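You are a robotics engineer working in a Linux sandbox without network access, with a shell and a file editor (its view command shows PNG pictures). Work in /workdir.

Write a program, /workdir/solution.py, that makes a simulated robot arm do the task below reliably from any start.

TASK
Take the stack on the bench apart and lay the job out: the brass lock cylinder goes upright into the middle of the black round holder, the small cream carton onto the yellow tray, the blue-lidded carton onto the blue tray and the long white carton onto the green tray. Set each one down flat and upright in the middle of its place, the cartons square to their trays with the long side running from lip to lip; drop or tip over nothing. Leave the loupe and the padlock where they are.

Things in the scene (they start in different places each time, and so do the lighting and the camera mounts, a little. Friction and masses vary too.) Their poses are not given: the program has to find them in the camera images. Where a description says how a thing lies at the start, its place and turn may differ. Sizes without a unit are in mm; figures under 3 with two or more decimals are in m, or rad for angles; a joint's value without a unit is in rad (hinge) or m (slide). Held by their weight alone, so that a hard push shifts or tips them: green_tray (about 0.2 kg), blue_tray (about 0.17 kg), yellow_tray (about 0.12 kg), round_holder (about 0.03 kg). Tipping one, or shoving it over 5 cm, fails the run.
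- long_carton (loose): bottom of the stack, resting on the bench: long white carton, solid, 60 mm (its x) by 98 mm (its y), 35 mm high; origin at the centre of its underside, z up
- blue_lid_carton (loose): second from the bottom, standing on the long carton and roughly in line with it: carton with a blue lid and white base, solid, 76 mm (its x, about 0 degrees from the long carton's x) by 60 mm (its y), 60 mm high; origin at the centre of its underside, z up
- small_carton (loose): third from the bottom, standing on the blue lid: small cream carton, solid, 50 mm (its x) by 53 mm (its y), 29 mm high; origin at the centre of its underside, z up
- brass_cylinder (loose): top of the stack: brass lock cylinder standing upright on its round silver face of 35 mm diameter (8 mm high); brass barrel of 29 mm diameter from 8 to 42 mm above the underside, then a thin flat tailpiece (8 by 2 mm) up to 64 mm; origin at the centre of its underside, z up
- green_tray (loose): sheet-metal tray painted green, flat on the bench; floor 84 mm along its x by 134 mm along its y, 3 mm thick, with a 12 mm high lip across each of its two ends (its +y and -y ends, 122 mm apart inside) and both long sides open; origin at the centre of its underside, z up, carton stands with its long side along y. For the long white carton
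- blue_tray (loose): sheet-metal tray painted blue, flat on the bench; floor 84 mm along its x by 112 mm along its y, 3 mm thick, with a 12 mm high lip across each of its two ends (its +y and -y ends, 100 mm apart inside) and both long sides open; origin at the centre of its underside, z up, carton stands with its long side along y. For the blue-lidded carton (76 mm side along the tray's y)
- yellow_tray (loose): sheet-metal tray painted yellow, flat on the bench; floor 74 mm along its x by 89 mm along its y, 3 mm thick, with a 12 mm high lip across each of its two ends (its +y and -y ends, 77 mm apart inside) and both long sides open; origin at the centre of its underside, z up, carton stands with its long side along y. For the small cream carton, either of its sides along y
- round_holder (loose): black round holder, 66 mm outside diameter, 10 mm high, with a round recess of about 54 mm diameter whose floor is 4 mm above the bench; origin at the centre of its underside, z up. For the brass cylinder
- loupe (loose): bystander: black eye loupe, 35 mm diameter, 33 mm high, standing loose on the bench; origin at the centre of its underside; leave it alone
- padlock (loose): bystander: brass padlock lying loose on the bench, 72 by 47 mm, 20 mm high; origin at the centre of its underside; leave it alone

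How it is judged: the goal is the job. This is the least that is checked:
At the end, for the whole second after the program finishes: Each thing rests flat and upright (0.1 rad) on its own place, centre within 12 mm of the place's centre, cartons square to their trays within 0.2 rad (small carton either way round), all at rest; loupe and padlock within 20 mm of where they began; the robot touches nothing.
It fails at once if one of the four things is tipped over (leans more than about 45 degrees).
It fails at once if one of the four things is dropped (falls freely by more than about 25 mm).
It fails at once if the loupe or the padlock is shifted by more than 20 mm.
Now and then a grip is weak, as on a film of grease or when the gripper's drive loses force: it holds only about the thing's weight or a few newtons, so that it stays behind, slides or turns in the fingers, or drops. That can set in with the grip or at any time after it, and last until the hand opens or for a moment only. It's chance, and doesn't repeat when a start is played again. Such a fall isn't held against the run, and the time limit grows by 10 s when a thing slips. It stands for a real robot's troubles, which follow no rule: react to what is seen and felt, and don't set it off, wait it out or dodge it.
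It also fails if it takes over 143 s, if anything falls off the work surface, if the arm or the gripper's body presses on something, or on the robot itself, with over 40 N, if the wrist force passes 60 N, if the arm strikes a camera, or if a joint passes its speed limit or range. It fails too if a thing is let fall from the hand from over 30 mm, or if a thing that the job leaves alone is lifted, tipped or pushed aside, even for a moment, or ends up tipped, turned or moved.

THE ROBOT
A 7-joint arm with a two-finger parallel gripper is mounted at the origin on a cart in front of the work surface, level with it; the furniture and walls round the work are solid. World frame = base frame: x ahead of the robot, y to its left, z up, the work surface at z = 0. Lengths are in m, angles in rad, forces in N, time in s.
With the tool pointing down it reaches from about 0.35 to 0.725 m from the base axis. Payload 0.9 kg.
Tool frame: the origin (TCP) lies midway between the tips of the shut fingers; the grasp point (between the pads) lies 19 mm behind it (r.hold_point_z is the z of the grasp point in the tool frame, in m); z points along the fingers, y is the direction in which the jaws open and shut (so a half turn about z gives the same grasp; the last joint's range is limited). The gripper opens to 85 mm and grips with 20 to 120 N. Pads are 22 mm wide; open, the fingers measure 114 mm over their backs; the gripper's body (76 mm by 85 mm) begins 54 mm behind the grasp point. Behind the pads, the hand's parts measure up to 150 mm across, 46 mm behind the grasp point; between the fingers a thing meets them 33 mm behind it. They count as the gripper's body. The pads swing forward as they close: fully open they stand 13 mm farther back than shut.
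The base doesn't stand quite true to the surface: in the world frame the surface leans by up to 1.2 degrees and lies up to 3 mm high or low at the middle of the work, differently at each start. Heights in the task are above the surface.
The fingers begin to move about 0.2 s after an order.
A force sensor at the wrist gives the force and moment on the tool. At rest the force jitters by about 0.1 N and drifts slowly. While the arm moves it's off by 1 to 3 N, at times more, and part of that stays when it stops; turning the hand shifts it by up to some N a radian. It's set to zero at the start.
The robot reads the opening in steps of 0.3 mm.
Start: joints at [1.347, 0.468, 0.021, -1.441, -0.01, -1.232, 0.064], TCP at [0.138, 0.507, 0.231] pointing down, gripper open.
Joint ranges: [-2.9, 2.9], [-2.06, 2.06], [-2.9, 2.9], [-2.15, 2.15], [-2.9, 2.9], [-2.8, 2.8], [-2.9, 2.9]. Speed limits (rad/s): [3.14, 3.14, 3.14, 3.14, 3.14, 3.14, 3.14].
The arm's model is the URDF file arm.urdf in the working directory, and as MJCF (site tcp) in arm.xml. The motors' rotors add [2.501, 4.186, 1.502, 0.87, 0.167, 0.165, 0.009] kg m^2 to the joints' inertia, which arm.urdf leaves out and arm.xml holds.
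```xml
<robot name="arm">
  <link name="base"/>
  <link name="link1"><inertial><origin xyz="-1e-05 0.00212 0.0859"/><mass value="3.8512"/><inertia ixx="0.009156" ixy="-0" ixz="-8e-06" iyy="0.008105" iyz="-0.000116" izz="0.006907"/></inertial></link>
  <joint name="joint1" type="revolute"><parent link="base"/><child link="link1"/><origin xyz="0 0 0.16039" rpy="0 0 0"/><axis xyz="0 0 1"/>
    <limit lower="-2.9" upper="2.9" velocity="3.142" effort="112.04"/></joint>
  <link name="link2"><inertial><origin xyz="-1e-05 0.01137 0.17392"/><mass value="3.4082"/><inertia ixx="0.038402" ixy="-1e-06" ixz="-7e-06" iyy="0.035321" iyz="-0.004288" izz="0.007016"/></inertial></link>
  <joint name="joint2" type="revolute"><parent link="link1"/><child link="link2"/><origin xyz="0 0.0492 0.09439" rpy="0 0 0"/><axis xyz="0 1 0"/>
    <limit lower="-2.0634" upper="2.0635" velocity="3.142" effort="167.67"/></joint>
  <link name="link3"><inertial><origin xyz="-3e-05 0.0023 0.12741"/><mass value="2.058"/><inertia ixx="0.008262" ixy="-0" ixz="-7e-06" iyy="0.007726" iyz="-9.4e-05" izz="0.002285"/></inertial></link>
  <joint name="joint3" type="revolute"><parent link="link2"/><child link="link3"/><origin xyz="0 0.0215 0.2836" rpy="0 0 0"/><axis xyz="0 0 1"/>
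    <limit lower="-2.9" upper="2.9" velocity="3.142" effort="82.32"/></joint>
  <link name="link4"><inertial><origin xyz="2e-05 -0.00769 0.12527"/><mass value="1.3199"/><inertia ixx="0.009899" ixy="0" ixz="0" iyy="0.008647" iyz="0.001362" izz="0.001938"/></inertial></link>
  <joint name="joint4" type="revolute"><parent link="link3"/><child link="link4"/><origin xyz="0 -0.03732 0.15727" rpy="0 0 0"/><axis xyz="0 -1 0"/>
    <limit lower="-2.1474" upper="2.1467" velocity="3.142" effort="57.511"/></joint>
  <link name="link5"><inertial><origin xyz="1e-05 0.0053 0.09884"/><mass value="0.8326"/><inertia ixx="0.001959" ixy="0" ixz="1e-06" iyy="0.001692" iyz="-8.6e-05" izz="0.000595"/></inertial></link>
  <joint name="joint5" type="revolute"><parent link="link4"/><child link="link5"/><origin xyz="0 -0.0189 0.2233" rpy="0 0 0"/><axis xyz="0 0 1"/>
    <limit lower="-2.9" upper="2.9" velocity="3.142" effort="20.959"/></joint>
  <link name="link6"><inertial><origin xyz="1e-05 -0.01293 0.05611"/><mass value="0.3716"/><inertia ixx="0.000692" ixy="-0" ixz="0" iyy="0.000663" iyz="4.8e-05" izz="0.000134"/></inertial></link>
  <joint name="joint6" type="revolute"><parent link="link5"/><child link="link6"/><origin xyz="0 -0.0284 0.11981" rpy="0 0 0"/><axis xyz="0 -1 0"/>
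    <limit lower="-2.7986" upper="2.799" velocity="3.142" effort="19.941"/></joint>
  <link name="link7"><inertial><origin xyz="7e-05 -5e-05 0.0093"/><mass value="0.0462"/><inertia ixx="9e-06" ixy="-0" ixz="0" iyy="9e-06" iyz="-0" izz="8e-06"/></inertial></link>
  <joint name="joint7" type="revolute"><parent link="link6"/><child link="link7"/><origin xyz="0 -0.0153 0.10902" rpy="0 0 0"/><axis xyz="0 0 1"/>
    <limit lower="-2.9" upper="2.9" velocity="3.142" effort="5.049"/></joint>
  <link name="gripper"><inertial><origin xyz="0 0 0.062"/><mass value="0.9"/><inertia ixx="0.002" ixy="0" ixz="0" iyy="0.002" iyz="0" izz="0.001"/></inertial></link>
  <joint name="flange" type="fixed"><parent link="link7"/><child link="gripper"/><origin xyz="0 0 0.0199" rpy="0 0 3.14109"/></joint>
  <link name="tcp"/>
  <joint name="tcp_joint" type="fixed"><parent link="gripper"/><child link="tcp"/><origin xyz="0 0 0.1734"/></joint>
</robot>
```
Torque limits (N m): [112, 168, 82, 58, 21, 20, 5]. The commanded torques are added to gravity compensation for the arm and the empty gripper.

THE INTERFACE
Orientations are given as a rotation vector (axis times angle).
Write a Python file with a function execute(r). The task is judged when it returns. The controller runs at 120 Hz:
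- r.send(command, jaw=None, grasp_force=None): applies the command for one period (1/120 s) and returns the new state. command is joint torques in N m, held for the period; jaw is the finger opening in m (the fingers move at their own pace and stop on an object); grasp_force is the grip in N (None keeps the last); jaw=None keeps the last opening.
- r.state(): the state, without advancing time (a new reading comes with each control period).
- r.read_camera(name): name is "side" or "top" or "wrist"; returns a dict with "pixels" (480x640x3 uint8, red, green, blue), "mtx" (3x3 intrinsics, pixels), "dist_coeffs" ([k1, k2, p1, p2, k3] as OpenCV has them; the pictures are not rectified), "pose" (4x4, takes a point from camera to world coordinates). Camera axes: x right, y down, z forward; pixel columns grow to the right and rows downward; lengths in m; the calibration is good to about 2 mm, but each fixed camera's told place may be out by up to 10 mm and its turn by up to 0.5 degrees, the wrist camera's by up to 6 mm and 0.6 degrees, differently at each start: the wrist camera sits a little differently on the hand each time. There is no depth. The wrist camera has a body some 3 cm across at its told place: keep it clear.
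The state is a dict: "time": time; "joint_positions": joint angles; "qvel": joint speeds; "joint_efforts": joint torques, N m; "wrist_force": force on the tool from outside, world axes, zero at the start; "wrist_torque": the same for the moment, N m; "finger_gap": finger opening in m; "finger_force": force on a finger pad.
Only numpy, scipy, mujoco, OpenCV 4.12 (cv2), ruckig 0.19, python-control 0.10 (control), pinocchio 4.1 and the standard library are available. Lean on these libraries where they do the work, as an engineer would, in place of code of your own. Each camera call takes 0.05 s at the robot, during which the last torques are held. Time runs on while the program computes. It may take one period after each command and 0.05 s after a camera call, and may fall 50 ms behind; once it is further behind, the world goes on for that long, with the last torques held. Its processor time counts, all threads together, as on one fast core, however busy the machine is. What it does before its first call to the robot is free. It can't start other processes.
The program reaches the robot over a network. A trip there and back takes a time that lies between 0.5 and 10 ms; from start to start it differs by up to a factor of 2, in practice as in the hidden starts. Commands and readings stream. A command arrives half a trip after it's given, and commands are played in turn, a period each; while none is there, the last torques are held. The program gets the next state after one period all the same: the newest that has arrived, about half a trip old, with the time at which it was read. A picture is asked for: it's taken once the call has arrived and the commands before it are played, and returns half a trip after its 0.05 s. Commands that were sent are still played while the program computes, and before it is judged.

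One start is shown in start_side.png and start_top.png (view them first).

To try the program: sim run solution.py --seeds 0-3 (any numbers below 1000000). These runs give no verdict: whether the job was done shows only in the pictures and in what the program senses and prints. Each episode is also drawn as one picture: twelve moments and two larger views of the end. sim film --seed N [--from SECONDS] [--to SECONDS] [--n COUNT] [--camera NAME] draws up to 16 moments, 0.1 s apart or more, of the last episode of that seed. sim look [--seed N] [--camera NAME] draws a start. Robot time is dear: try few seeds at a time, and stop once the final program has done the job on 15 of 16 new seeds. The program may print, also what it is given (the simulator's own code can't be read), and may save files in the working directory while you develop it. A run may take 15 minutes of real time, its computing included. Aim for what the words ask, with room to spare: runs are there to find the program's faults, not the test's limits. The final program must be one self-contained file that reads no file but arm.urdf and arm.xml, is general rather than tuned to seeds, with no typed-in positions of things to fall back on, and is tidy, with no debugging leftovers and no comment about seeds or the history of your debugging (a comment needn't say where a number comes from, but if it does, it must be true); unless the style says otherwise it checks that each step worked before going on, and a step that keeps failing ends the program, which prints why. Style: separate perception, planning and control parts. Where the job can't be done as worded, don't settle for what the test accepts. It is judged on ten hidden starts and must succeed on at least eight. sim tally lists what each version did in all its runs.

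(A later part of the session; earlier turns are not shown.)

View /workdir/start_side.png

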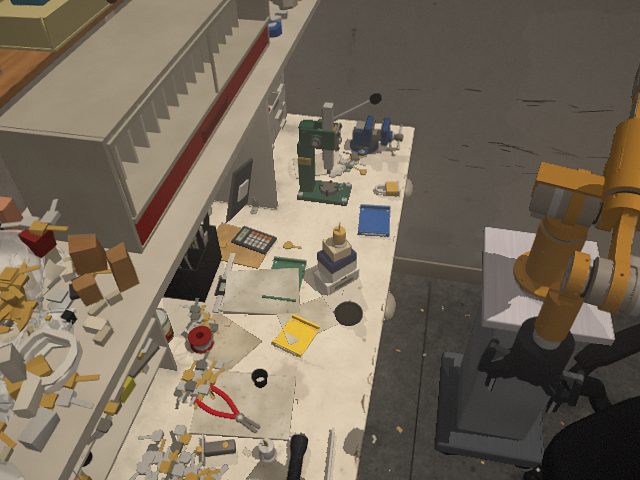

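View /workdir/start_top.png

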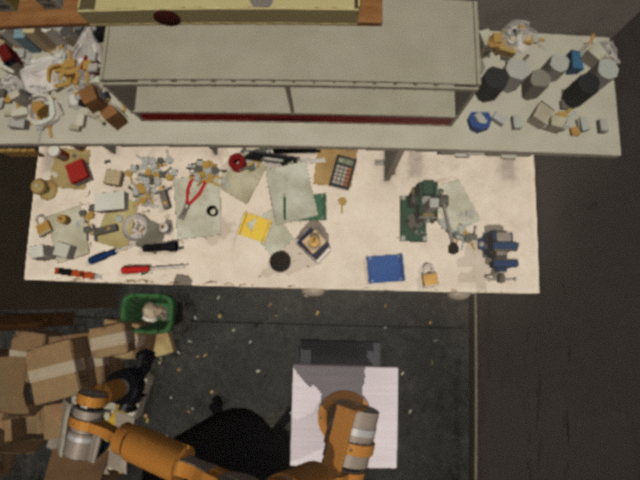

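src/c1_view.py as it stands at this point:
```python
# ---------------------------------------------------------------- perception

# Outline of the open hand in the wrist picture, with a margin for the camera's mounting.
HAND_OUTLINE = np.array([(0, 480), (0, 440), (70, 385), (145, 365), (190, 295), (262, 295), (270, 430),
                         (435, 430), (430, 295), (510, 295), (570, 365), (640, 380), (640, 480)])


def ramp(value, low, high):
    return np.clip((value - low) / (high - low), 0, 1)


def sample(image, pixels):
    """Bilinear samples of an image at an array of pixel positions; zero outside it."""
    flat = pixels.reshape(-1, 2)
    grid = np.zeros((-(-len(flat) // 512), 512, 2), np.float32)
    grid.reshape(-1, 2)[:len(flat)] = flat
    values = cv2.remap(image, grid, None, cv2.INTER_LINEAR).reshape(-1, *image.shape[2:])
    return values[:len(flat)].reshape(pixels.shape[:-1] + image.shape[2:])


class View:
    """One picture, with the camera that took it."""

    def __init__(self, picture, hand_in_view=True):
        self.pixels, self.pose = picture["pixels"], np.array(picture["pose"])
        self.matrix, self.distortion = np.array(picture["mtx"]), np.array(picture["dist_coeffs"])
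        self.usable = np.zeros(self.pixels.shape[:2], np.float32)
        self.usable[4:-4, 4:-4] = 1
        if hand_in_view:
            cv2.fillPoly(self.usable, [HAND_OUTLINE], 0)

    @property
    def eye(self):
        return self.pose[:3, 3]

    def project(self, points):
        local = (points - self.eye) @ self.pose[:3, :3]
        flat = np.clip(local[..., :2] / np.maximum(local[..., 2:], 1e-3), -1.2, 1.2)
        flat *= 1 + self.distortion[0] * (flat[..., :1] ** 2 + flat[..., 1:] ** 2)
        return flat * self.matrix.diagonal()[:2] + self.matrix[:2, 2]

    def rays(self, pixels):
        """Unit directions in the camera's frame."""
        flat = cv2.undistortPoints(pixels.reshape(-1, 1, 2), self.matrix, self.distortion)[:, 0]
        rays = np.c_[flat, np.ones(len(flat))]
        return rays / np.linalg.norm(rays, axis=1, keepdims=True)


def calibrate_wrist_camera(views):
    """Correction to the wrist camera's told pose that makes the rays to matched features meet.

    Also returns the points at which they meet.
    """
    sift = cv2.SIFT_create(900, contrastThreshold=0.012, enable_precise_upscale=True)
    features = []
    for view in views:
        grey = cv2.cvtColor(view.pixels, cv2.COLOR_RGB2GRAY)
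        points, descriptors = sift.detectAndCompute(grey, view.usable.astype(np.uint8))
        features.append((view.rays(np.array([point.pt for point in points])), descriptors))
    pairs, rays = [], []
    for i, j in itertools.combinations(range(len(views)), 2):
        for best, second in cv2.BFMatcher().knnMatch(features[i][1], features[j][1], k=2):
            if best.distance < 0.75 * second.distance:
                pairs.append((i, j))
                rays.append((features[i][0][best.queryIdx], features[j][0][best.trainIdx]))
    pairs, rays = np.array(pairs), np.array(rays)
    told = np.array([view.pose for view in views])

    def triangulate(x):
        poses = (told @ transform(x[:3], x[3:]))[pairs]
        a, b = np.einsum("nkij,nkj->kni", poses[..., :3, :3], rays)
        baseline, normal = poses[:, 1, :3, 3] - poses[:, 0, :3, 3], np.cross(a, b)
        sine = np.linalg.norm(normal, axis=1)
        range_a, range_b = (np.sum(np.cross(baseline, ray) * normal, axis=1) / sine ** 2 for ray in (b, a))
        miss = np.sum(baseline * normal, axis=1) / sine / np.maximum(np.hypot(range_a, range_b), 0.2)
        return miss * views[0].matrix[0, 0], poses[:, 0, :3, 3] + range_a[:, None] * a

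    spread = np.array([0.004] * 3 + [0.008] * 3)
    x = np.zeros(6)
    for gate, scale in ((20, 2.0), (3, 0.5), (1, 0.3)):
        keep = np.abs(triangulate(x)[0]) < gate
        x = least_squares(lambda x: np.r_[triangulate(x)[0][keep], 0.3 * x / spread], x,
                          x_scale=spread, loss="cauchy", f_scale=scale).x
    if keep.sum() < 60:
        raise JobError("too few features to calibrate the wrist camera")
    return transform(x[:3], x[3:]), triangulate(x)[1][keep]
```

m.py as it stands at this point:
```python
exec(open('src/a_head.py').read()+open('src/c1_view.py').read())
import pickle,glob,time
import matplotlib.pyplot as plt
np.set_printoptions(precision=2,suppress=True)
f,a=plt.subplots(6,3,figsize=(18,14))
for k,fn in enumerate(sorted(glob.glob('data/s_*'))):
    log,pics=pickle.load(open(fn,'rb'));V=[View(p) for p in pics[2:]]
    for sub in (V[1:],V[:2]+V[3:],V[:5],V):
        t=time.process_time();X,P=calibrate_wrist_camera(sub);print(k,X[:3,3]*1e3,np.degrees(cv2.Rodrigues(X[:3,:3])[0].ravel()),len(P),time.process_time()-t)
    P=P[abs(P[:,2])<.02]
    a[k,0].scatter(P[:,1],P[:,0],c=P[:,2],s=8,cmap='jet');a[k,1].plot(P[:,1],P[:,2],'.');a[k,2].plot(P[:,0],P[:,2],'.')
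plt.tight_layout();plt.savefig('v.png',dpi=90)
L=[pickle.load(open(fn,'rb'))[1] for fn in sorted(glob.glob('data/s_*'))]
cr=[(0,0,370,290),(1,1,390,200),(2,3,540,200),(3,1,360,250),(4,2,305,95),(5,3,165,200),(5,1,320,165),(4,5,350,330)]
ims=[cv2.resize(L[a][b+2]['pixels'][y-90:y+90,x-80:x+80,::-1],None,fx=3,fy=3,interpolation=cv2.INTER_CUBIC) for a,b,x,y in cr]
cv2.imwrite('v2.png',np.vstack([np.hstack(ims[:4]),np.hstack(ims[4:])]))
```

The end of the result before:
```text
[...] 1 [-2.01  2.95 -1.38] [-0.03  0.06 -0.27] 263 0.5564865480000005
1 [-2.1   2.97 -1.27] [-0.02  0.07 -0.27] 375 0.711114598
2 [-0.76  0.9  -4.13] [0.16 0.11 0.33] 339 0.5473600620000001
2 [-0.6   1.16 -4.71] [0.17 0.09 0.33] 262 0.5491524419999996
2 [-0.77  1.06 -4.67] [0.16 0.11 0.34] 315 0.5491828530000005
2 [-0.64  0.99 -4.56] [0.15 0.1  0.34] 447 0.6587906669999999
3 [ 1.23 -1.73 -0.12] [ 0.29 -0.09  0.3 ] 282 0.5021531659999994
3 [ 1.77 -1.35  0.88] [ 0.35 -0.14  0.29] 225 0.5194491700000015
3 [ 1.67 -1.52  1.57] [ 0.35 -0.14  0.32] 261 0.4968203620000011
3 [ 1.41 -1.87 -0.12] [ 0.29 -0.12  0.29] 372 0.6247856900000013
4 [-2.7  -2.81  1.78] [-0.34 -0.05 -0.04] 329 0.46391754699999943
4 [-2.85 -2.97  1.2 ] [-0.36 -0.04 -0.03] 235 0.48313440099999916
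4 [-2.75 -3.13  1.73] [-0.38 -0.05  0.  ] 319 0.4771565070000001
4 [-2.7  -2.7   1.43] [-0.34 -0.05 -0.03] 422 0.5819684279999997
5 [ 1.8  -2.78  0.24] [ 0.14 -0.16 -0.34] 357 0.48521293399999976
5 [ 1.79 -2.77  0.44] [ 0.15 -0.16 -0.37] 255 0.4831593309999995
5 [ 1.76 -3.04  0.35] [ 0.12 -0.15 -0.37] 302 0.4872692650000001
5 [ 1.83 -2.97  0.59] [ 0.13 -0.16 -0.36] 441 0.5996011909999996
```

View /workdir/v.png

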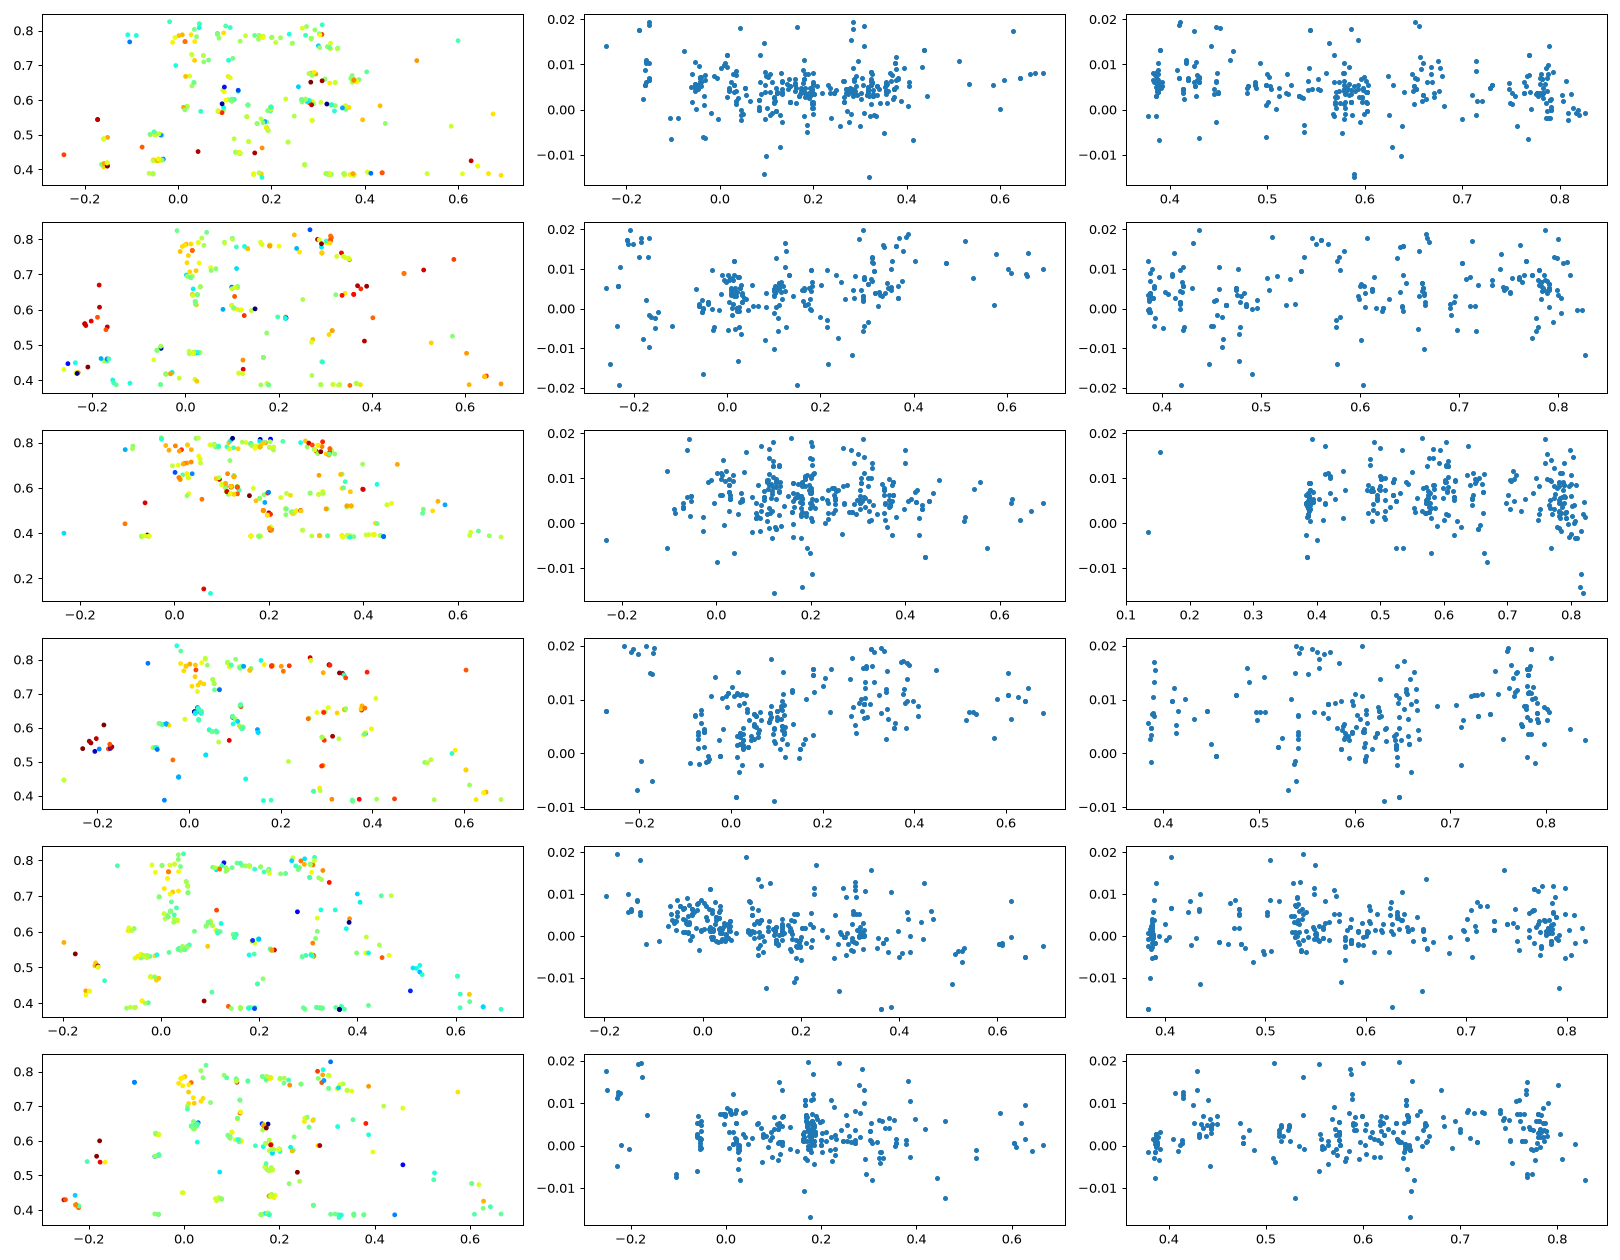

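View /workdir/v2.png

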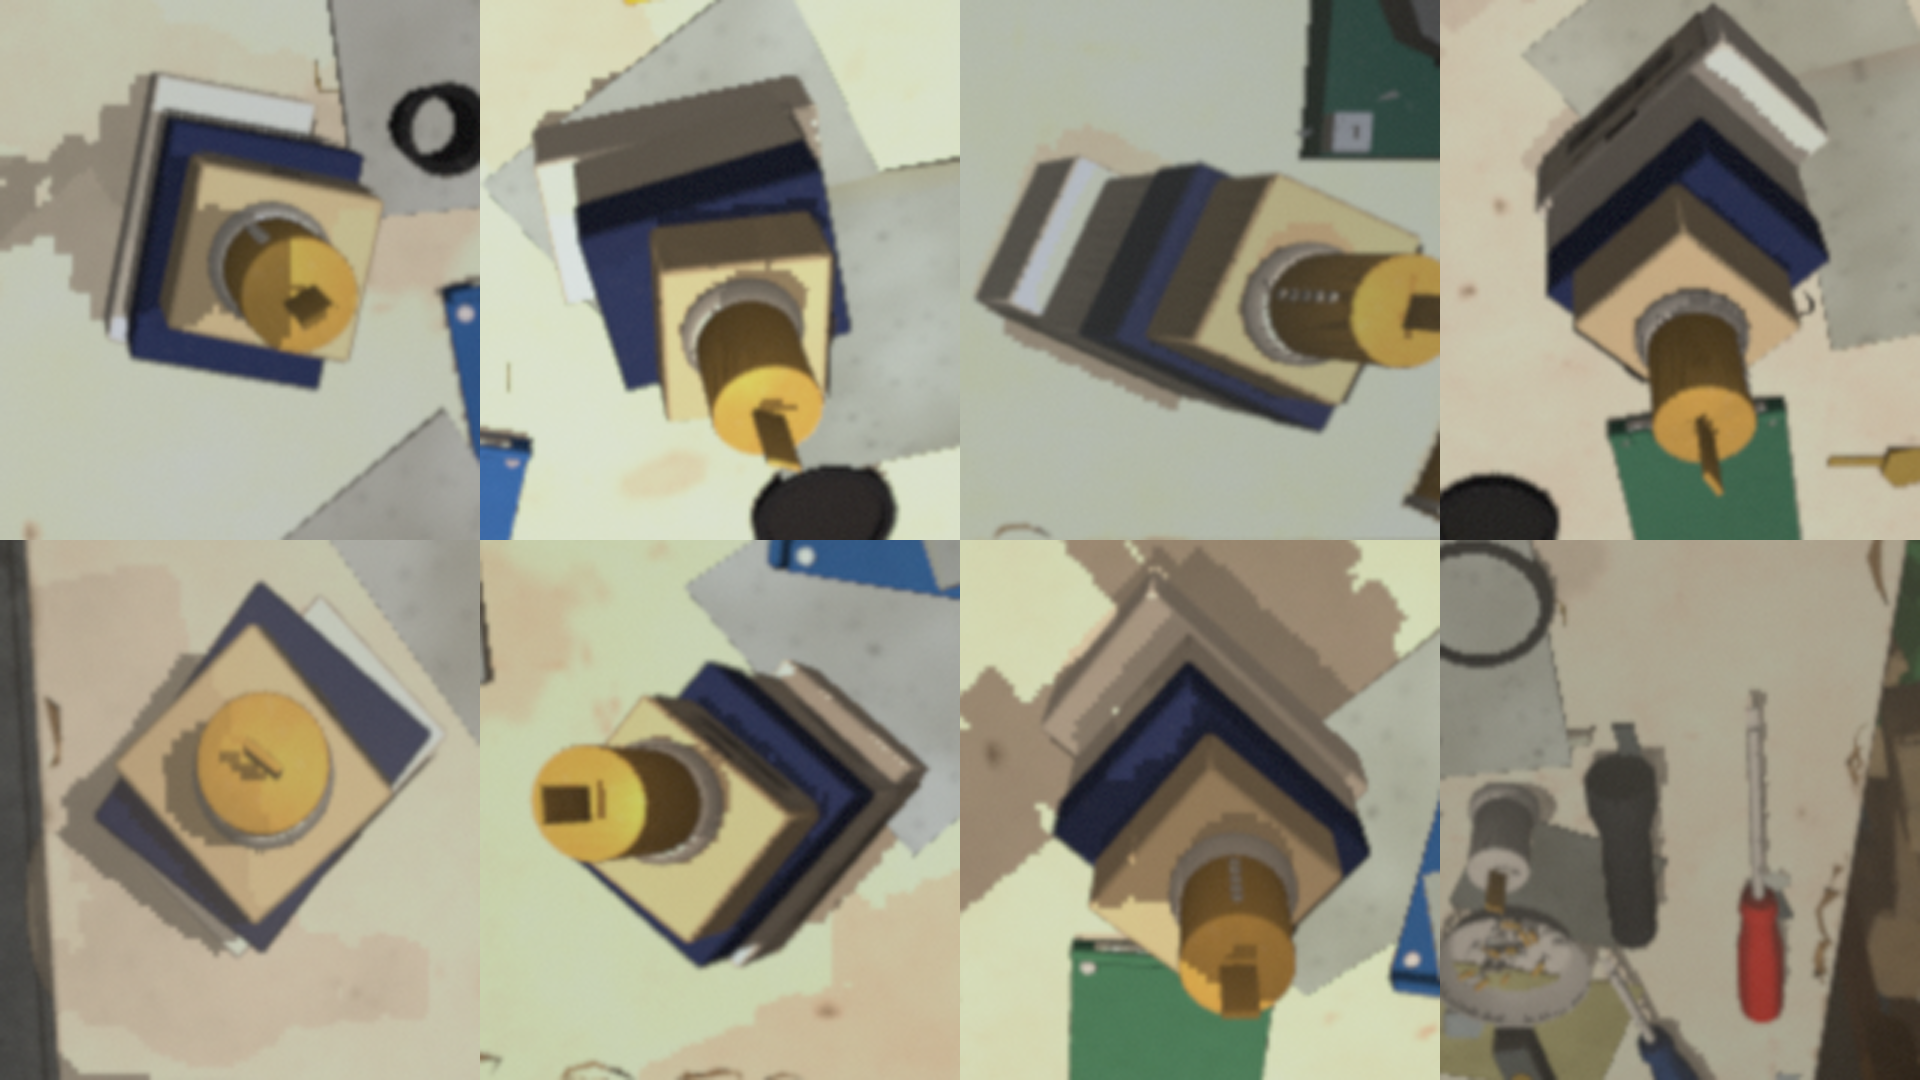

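```bash
cd /workdir; cat > src/b_models.py <<'E'
# ---------------------------------------------------------------- models of the things

class Prism:
    """A convex, anticlockwise outline extruded from one height to another."""

    def __init__(self, outline, bottom, top):
        self.outline, self.bottom, self.top = np.array(outline), bottom, top
        count = len(outline)
        along = np.c_[np.roll(self.outline, -1, axis=0) - self.outline, np.zeros(count)]
        lengths = np.linalg.norm(along, axis=1)
        up = np.array([0, 0, 1.])
        outward = np.cross(along / lengths[:, None], up)
        self.normals = np.vstack([outward, up, -up])
        self.offsets = np.r_[np.sum(outward[:, :2] * self.outline, axis=1), top, -bottom]
        # Each sample of an edge holds: point, tangent, and the normals of the two faces that meet there.
        edges, rounded = [], []
        for k, corner in enumerate(self.outline):
            for share, (z, cap) in itertools.product(self._shares(lengths[k]), ((bottom, -up), (top, up))):
                edges.append((np.r_[corner, z] + share * along[k], along[k] / lengths[k], outward[k], cap))
                rounded.append(False)
            for share in self._shares(top - bottom) if top - bottom > 0.015 else ():
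                edges.append((np.r_[corner, bottom + share * (top - bottom)], up, outward[k], outward[k - 1]))
                rounded.append(count > 4)
        self.edges, self.rounded = np.array(edges), np.array(rounded)

    @staticmethod
    def _shares(length):
        count = max(1, round(length / 0.005))
        return (np.arange(count) + 0.5) / count

    def hides(self, eye, points):
        """Which points have the prism between them and the eye (both in the prism's frame)."""
        slack = self.offsets - 0.0003 - self.normals @ eye
        rate = (points - eye) @ self.normals.T + 1e-12
        crossing = slack / rate
        return np.where(rate < 0, crossing, 0).max(-1) < np.where(rate > 0, crossing, 1).min(-1)


def box(x, y, bottom, top, centre=(0, 0)):
    return Prism(np.array([(-x, -y), (x, -y), (x, y), (-x, y)]) / 2 + centre, bottom, top)


def disc(diameter, bottom, top):
    angles = np.arange(24) * np.pi / 12
    return Prism(diameter / 2 * np.c_[np.cos(angles), np.sin(angles)], bottom, top)


class Shape:
    """A rigid thing made of prisms, with its origin at the centre of its underside."""

    def __init__(self, name, colour, *prisms):
        self.name, self.colour, self.prisms = name, colour, prisms
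        self.edges = np.concatenate([prism.edges for prism in prisms])
        self.rounded = np.concatenate([prism.rounded for prism in prisms])
        self.points = self.edges[:, 0]
        self.size = np.ptp(self.points, axis=0)
        self.centre = np.array([0, 0, self.size[2] / 2])
        self.is_round = len(prisms[0].outline) > 4

    def visible_edges(self, eye):
        """Points and tangents of the edges that an eye, given in the shape's frame, can see."""
        facing = (np.einsum("nkj,nj->nk", self.edges[:, 2:], eye - self.points) > 0).sum(1)
        edges = self.edges[np.where(self.rounded, facing == 1, facing > 0)]
        for prism in self.prisms:
            edges = edges[~prism.hides(eye, edges[:, 0])]
        return edges[:, 0], edges[:, 1]


def tray(colour, x, y):
    lips = (box(x, 0.006, 0.003, 0.012, (0, side * (y / 2 - 0.003))) for side in (-1, 1))
    return Shape(colour + " tray", colour, box(x, y, 0, 0.003), *lips)


@dataclass(frozen=True)
class Item:
    """A thing to be moved, and its place. Here every carton has its long side along its y."""
    shape: Shape
    place: Shape
    level: float            # height of its underside in the stack
    height: float           # overall, which for the cylinder includes the tailpiece
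    floor: float            # height of its place's floor
    grip_height: float      # of the TCP above its underside
    grips: tuple            # (direction of the jaws from its x, width between the pads)


HOLDER = Shape("round holder", "black", disc(0.066, 0, 0.010))
LOUPE = Shape("loupe", "black", disc(0.035, 0, 0.033))
PADLOCK = Shape("padlock", "brass", disc(0.11, 0, 0.020))        # all that it can reach, round its body
ITEMS = (
    Item(Shape("brass cylinder", "brass", disc(0.035, 0, 0.008), disc(0.029, 0.008, 0.042)),
         HOLDER, 0.124, 0.064, 0.004, 0.017, tuple((k * np.pi / 6, 0.029) for k in range(6))),
    Item(Shape("small carton", "cream", box(0.050, 0.053, 0, 0.029)),
         tray("yellow", 0.074, 0.089), 0.095, 0.029, 0.003, 0.002, ((0, 0.050), (np.pi / 2, 0.053))),
    Item(Shape("blue-lidded carton", "navy", box(0.060, 0.076, 0, 0.060)),
         tray("blue", 0.084, 0.112), 0.035, 0.060, 0.003, 0.016, ((0, 0.060),)),
    Item(Shape("long carton", "white", box(0.060, 0.098, 0, 0.035)),
         tray("green", 0.084, 0.134), 0.0, 0.035, 0.003, 0.002, ((0, 0.060),)),
)


E
cat > src/c2_find.py <<'E'
def colour_likeness(rgb, colour):
    """How much each pixel of a picture looks like the named colour, from 0 to 1."""
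    hue, saturation, value = cv2.split(cv2.cvtColor(rgb.astype(np.float32), cv2.COLOR_RGB2HSV))
    if colour == "black":
        return ramp(value, 95, 65) * ramp(saturation * value, 24, 12)
    if colour == "white":
        return ramp(saturation, 0.4, 0.2) * ramp(value, 45, 70)
    low_hue, high_hue, low_saturation, high_saturation = HUES[colour]
    return (ramp(hue, low_hue - 8, low_hue) * ramp(hue, high_hue + 8, high_hue)
            * ramp(saturation, low_saturation - 0.1, low_saturation)
            * ramp(saturation, high_saturation + 0.1, high_saturation) * ramp(saturation * value, 6, 12))


def in_sight(view, points, others):
    """Which points a view shows, given other (shape, pose) pairs that may stand in the way."""
    seen = sample(view.usable, view.project(points)) > 0.99
    for shape, pose in others:
        inverse = np.linalg.inv(pose)
        for prism in shape.prisms:
            seen[seen] = ~prism.hides(apply(inverse, view.eye), apply(inverse, points[seen]))
    return seen


class PlanView:
    """Views laid over each other on a level plane: whatever lies at that height lines up."""

    def __init__(self, views, area, z, others=(), cell=0.002):
        self.cell = cell
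        x, y = np.meshgrid(np.arange(*area[0], cell), np.arange(*area[1], cell))
        self.points = np.dstack([x, y, np.full_like(x, z)])
        self.layers = [sample(view.pixels, view.project(self.points)) for view in views]
        self.seen = np.array([in_sight(view, self.points, others) for view in views])

    def _mean(self, maps):
        return ((self.seen * np.array(maps)).sum(0) / (self.seen.sum(0) + 0.3)).astype(np.float32)

    def colour(self, name):
        return self._mean([colour_likeness(layer, name) for layer in self.layers])

    @staticmethod
    def _edge_field(image, softness):
        """Cosine and sine of twice each edge's direction, faded out where the edge is weak."""
        dx, dy = (np.atleast_3d(cv2.Sobel(image, cv2.CV_32F, *order, scale=1 / 8)) for order in ((1, 0), (0, 1)))
        xx, yy, xy = (dx * dx).sum(2), (dy * dy).sum(2), (dx * dy).sum(2)
        return np.array([xx - yy, 2 * xy]) / (xx + yy + softness ** 2)

    def _stencil(self, outlines, yaw, radius):
        """Picture of some outlines, turned by yaw."""
        half = int(radius / self.cell) + 6
        image = np.zeros((4 * (2 * half + 1),) * 2, np.uint8)
        for outline in outlines:
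            corners = outline @ upright(0, 0, 0, yaw)[:2, :2].T / self.cell + half
            cv2.fillConvexPoly(image, np.round(4 * corners + 1.5).astype(np.int32), 1)
        return cv2.resize(image.astype(np.float32), None, fx=0.25, fy=0.25, interpolation=cv2.INTER_AREA)

    def match(self, outline, colour, yaws, edge_weight=1.0, marks=(), count=1):
        """Best (x, y, yaw) guesses for an outline that is filled with a colour and bounded by edges.

        Marks are parts of it that are sure to show the colour.
        """
        def correlate(image, kernel):
            return cv2.filter2D(image, -1, kernel, borderType=cv2.BORDER_CONSTANT)

        tint = self.colour(colour)
        edges = [self._mean(maps) for maps in zip(*(self._edge_field(layer, 8) for layer in self.layers))]
        radius = np.linalg.norm(outline, axis=1).max()
        scores = []
        for yaw in yaws:
            inside = self._stencil([outline], yaw, radius)
            around = cv2.dilate(inside, np.ones((7, 7))) - inside
            kernel = inside / inside.sum() - 0.6 * around / around.sum()
            if marks:
                marked = self._stencil(marks, yaw, radius)
                kernel += marked / marked.sum() - around / around.sum()
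            rim = self._edge_field(inside, 0.3)
            rim *= edge_weight / np.hypot(*rim).sum()
            scores.append(0.5 * correlate(tint, kernel) + sum(map(correlate, edges, rim)))
        scores, guesses = np.array(scores), []
        for _ in range(count):
            k, row, column = np.unravel_index(scores.argmax(), scores.shape)
            guesses.append((*self.points[row, column, :2], yaws[k]))
            similar = np.abs(wrap(np.array(yaws) - yaws[k], np.pi)) < 0.3
            scores[similar, max(row - 3, 0):row + 4, max(column - 3, 0):column + 4] = -np.inf
        return guesses


def find_edges(view, points, tangents, reach):
    """Search across model edges for edges in the picture, up to reach pixels away.

    Returns the search directions, the distances along them and whether an edge was found.
    """
    pixels = view.project(points)
    along = view.project(points + 1e-4 * tangents) - pixels
    along /= np.linalg.norm(along, axis=1, keepdims=True) + 1e-12
    across = along[:, ::-1] * (1, -1)
    steps = np.arange(-reach - 2, reach + 3)
    spots = (pixels[:, None, None] + steps[:, None, None] * across[:, None, None]
             + np.arange(-2, 3)[:, None] * along[:, None, None])
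    profile = np.log(sample(view.pixels, spots).mean(2) + 30)
    strength = np.linalg.norm(profile[:, 2:] - profile[:, :-2], axis=2)
    before, here, after = strength[:, :-2], strength[:, 1:-1], strength[:, 2:]
    merit = ((here >= before) & (here > after) & (here > 0.05)) * here / (here + 0.1)
    best = np.arange(len(points)), (merit * np.exp(-0.7 * (steps[2:-2] / reach) ** 2)).argmax(1)
    fraction = (after - before)[best] / np.maximum(2 * (2 * here - before - after)[best], 1e-6)
    return across, steps[2:-2][best[1]] + np.clip(fraction, -0.5, 0.5), merit[best] > 0


@dataclass
class Fit:
    pose: np.ndarray
    support: float          # share of the model's visible edges that the pictures bear out


def fit_edges(views, shape, pose, freedom, others=(), axes=np.eye(3), reaches=(7, 4, 3, 2)):
    """Refine a pose until the shape's edges lie on edges in the pictures.

    Freedom is how far the pose is expected to be off, along and about the three given axes.
    """
    freedom, moved, support = np.array(freedom), np.zeros(6), 0.0
    for reach in reaches:
        centre = apply(pose, shape.centre)
        rows, misses, total = [], [], 0
        for view in views:
            points, tangents = shape.visible_edges(apply(np.linalg.inv(pose), view.eye))
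            points, tangents = apply(pose, points), tangents @ pose[:3, :3].T
            seen = in_sight(view, points, others)
            if not seen.any():
                continue
            points = points[seen]
            across, miss, found = find_edges(view, points, tangents[seen], reach)
            motions = np.concatenate([np.repeat(axes.T[:, None], len(points), axis=1),
                                      np.cross(axes.T[:, None], points - centre)])
            shifts = (view.project(points + 1e-5 * motions) - view.project(points)) / 1e-5
            rows.append((np.sum(shifts * across, axis=2).T * freedom)[found])
            misses.append(miss[found])
            total += len(points)
        if total < 10:
            return Fit(pose, 0.0)
        rows, misses, step = np.concatenate(rows), np.concatenate(misses), np.zeros(6)
        for _ in range(5):
            weighted = rows.T / (1 + ((misses - rows @ step) / (0.3 * reach)) ** 2)
            step = np.linalg.solve(weighted @ rows + 9 * np.eye(6), weighted @ misses - 9 * moved)
        moved += step
        shift, turn = (step * freedom).reshape(2, 3) @ axes.T
        pose = transform(centre + shift, turn) @ transform(-centre) @ pose
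        support = np.sum(np.abs(misses - rows @ step) < 1.3) / total
    return Fit(pose, support)


def stack_bounds(position, items):
    """(shape, pose) pairs that enclose those items of the stack whose poses are not known yet."""
    sides = [np.hypot(*item.shape.size[:2]) + 0.015 for item in items]
    return [(Shape("stack", None, box(side, side, 0, item.height)), upright(*position, item.level, 0))
            for item, side in zip(items, sides)]


def find_stack(views):
    """Rough position of the stack: where the views agree on brass high up, above the blue lid."""
    high, low = (PlanView(views, WORK_AREA, z, cell=0.004) for z in (0.158, 0.09))
    brass = cv2.GaussianBlur(high.colour("brass"), None, 1.5)
    votes = brass * (0.05 + cv2.blur(low.colour("navy"), (23, 23)))
    best = np.unravel_index(votes.argmax(), votes.shape)
    if brass[best] < 0.3:
        raise JobError("the stack is not to be seen")
    return high.points[best][:2]


def find_places(views, others):
    """Poses of the trays and the holder. Paper may cover their floors, so lips and rim count most."""
    plan, poses = PlanView(views, WORK_AREA, 0.008, others), {}
    for shape in (item.place for item in ITEMS):
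        outline = shape.prisms[0].outline
        if shape.is_round:
            yaws = [0]
            marks = [np.array([a, b, 0.82 * b, 0.82 * a]) for a, b in zip(outline, np.roll(outline, 1, axis=0))]
        else:
            yaws, marks = HALF_TURN, [lip.outline for lip in shape.prisms[1:]]
        (x, y, yaw), = plan.match(outline, shape.colour, yaws, 1.0 if shape.is_round else 0.3, marks)
        fit = fit_edges(views, shape, upright(x, y, 0, yaw), STANDING, others, reaches=(4, 3, 2))
        if fit.support < 0.35:
            raise JobError(f"the {shape.name} is not to be seen")
        poses[shape] = fit.pose
    return poses


def find_bystanders(views, others):
    """(shape, pose) pairs for the loupe and the padlock, accurate enough to keep clear of them."""
    plan = PlanView(views, BYSTANDER_AREA, 0.022, others)
    loupe = plan.match(LOUPE.prisms[0].outline, "black", [0], 0.5, [LOUPE.prisms[0].outline])[0]
    padlock = plan.match(box(0.046, 0.038, 0, 0.02).outline, "brass", HALF_TURN[::3], 0.5)[0]
    return [(shape, upright(x, y, 0, 0)) for shape, (x, y, _) in ((LOUPE, loupe), (PADLOCK, padlock))]


def level_frame(points, scatter):
    """The frame whose z = 0 is the nearly level plane through points that lie on the bench."""
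    def residuals(x):
        return np.r_[(points[:, :2] @ x[:2] + x[2] - points[:, 2]) / scatter, x[:2] / 0.015]

    slope_x, slope_y, height = least_squares(residuals, np.zeros(3), loss="soft_l1", x_scale=0.01).x
    return transform((0, 0, height), (slope_y, -slope_x, 0))


def find_standing(views, shape, near, radius, level, others=()):
    """Best fit of a shape that stands at about a given level, within radius of a point."""
    face = shape.prisms[-1]
    radius += np.hypot(*shape.size[:2]) / 2
    plan = PlanView(views, np.add.outer(near, (-radius, radius)), level + face.top, others, 0.0015)
    guesses = plan.match(face.outline, shape.colour, [0] if shape.is_round else HALF_TURN, count=3)
    fits = [fit_edges(views, shape, upright(x, y, level, yaw), STANDING, others) for x, y, yaw in guesses]
    return max(fits, key=lambda fit: fit.support)


E
python - <<'E'
s=open('/workdir/src/c1_view.py').read()
s=s.replace('''

def ramp''','''# Ranges of hue (degrees) and saturation.
HUES = {"green": (115, 170, 0.25, 1), "blue": (200, 230, 0.35, 1), "yellow": (35, 68, 0.58, 1),
        "brass": (30, 55, 0.5, 0.85), "cream": (25, 60, 0.27, 0.5), "navy": (215, 270, 0.2, 1)}
WORK_AREA = ((0.36, 0.71), (-0.22, 0.58))           # the part of the bench that is within reach: x and y ranges
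BYSTANDER_AREA = ((0.385, 0.69), (-0.36, 0.55))
HALF_TURN = np.radians(np.arange(-90, 90, 5))
STANDING = (0.01, 0.01, 0.003, 0, 0, 0.2)           # freedom in a fit of a thing that stands flat


def ramp''',1).replace("480)])\n# Ranges","480)])\n# Ranges").replace("grid = np.zeros((-(-len(flat) // 512), 512, 2)","grid = np.zeros((len(flat) // 512 + 1, 512, 2)")
open('/workdir/src/c1_view.py','w').write(s)
E
cat > viz.py <<'E'
def draw(view,things,centre=None,half=80,sc=3):
    im=cv2.resize(view.pixels[...,::-1],None,fx=sc,fy=sc,interpolation=cv2.INTER_CUBIC)
    for sh,pose in things:
        p,_=sh.visible_edges(apply(np.linalg.inv(pose),view.eye))
        for u in view.project(apply(pose,p)): cv2.circle(im,tuple(np.round((u+.5)*sc-.5).astype(int).tolist()),1,(0,0,255),-1)
    if centre is None: return im
    u=view.project(centre)*sc
    return cv2.getRectSubPix(im,(int(2*half*sc),)*2,(round(u[0]),round(u[1])))
def grid(ims,n):
    ims=ims+[ims[0]*0]*(-len(ims)%n); return np.vstack([np.hstack(ims[i:i+n]) for i in range(0,len(ims),n)])
E
cat > m.py <<'E'
exec(''.join(open(f).read() for f in ['src/a_head.py','src/b_models.py','src/c1_view.py','src/c2_find.py','viz.py']))
import pickle,glob,time
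np.set_printoptions(precision=1,suppress=True)
fe=fit_edges
def fit_edges(*a,**k):
    f=fe(*a,**k);print('    ',a[1].name,'%.2f'%f.support,(f.pose-a[2])[:3,3]*1e3);return f
A=[];B=[]
for k,fn in enumerate(sorted(glob.glob('data/s_*'))):
    log,pics=pickle.load(open(fn,'rb'));V=[View(p) for p in pics[2:]];F=[View(p,False) for p in pics[:2]]
    X,P=calibrate_wrist_camera(V);t=time.process_time()
    Bn=level_frame(P[abs(P[:,2])<.02]-(0,0,.004),.002)
    for v in V: v.pose=v.pose@X
    for v in V+F: v.pose=np.linalg.inv(Bn)@v.pose
    st=find_stack(V+F);o=stack_bounds(st,ITEMS);pl=find_places(V,o);by=find_bystanders(V,o+list(pl.items()))
    pts=np.array([p[:3,3] for p in pl.values()]);B2=level_frame(pts,.001)
    c=find_standing(V,ITEMS[0].shape,st,.02,.124)
    print(k,st*1e3,time.process_time()-t,apply(np.linalg.inv(B2),np.vstack([pts,c.pose[:3,3]])).T*1e3,sep='\n')
    A.append(draw(V[3],list(pl.items())+by+[(ITEMS[0].shape,c.pose)],sc=1))
    for sh,p in pl.items():
        v=min(V,key=lambda v:np.linalg.norm(v.project(p[:3,3])-(320,230)));B.append(draw(v,[(sh,p)],p[:3,3],53,3))
cv2.imwrite('v.png',grid(A,3));cv2.imwrite('v2.png',grid(B,6))
E
OMP_NUM_THREADS=1 python m.py
```

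View /workdir/v.png

View /workdir/v2.png

```text
     round holder 0.87 [ 0.5  0.5 -2.1]
     yellow tray 0.84 [ 1.   0.4 -0.7]
     blue tray 0.87 [ 1.2 -0.5 -0. ]
     green tray 0.95 [ 0.6  1.2 -0.6]
     brass cylinder 0.95 [-0.5 -0.3  1.7]
     brass cylinder 0.40 [ 1.8 -1.2 -0.6]
     brass cylinder 0.47 [1.6 0.1 1.4]
0
[488. 404.]
2.3609325759999997
[[ 480.5  605.   627.2  458.6  487.4]
 [ 150.5   58.4  323.5 -100.8  402.8]
 [  -0.9   -0.3    0.6    0.5  127.2]]
     round holder 0.77 [-0.1 -0.2 -3.6]
     yellow tray 0.86 [ 1.2 -1.3  0.1]
     blue tray 0.93 [-1.  -0.6 -1.2]
     green tray 0.90 [ 0.2  0.8 -2. ]
     brass cylinder 0.90 [-0.4  0.2 -0.9]
     brass cylinder 0.43 [ 1.1  1.5 -1.8]
     brass cylinder 0.46 [ 3.2 -0.2 -0.3]
1
[556. 248.]
2.396688945
[[ 631.9  553.2  447.1  436.2  553.3]
 [  71.7  356.7   65.3 -105.2  246.8]
 [  -0.4    0.3   -0.1    0.2  124.1]]
     round holder 0.72 [ 0.3  0.3 -1.4]
     yellow tray 0.94 [-0.3  0.7 -0.3]
     blue tray 0.89 [ 2.5 -0.2 -1.5]
     green tray 0.90 [ 0.4 -0.3  0.2]
     brass cylinder 0.87 [ 0.1 -0.7 -0.5]
     brass cylinder 0.46 [-0.3 -1.3  0.1]
     brass cylinder 0.45 [-0.3  0.2  1.4]
2
[480. -84.]
2.3648659
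[[476.3 447.7 610.5 544.4 483.4]
 [438.3 164.7  73.8 305.7 -85.6]
 [ -0.6   0.2  -0.5   1.1 124.1]]
     round holder 0.80 [-0.7 -0.5 -2. ]
     yellow tray 0.85 [-0.7 -0.2  1.5]
     blue tray 0.84 [0.5 0.  0.3]
     green tray 0.90 [ 0.9  0.8 -1. ]
     brass cylinder 0.84 [-0.3 -0.3 -0.1]
     brass cylinder 0.53 [ 1.2  3.  -3. ]
     brass cylinder 0.52 [ 1.7 -3.   2.3]
3
[532. 200.]
2.4296788199999995
[[455.3 453.3 614.5 564.9 532.1]
 [-20.5 329.8 336.  -11.2 199.7]
 [ -0.6   0.5  -0.4   0.5 124. ]]
     round holder 0.81 [-0.3  0.2 -0.3]
     yellow tray 0.88 [ 1.1 -0.1  0.5]
     blue tray 0.92 [ 1.4 -0.1 -1.4]
     green tray 0.92 [-0.5  2.3  0. ]
     brass cylinder 0.94 [-1.1  0.7  0.6]
     brass cylinder 0.83 [ 0.4 -5.1  0.1]
     brass cylinder 0.93 [4.9 0.7 0.6]
4
[464. 152.]
2.458859812
[[561.7 575.1 581.4 453.5 459.8]
 [444.2 273.9  -8.1 -83.7 149.1]
 [ -0.4   0.8  -0.6   0.2 124.4]]
     round holder 0.82 [-0.4 -0.  -2.1]
     yellow tray 0.90 [ 2.4 -0.6 -2.2]
     blue tray 0.83 [ 2.8 -0.3 -2. ]
     green tray 0.89 [ 0.5 -0.1 -0.4]
     brass cylinder 0.88 [-0.4 -0.5  0.2]
     brass cylinder 0.65 [-0.3  3.3 -3.4]
     brass cylinder 0.39 [-0.6 -0.3 -0. ]
5
[496. 272.]
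2.4562441680000013
[[449.6 590.4 616.9 474.5 498.6]
 [ -2.  -18.6 225.7 125.9 277.1]
 [ -0.5   0.1  -0.3   0.9 125.2]]
```

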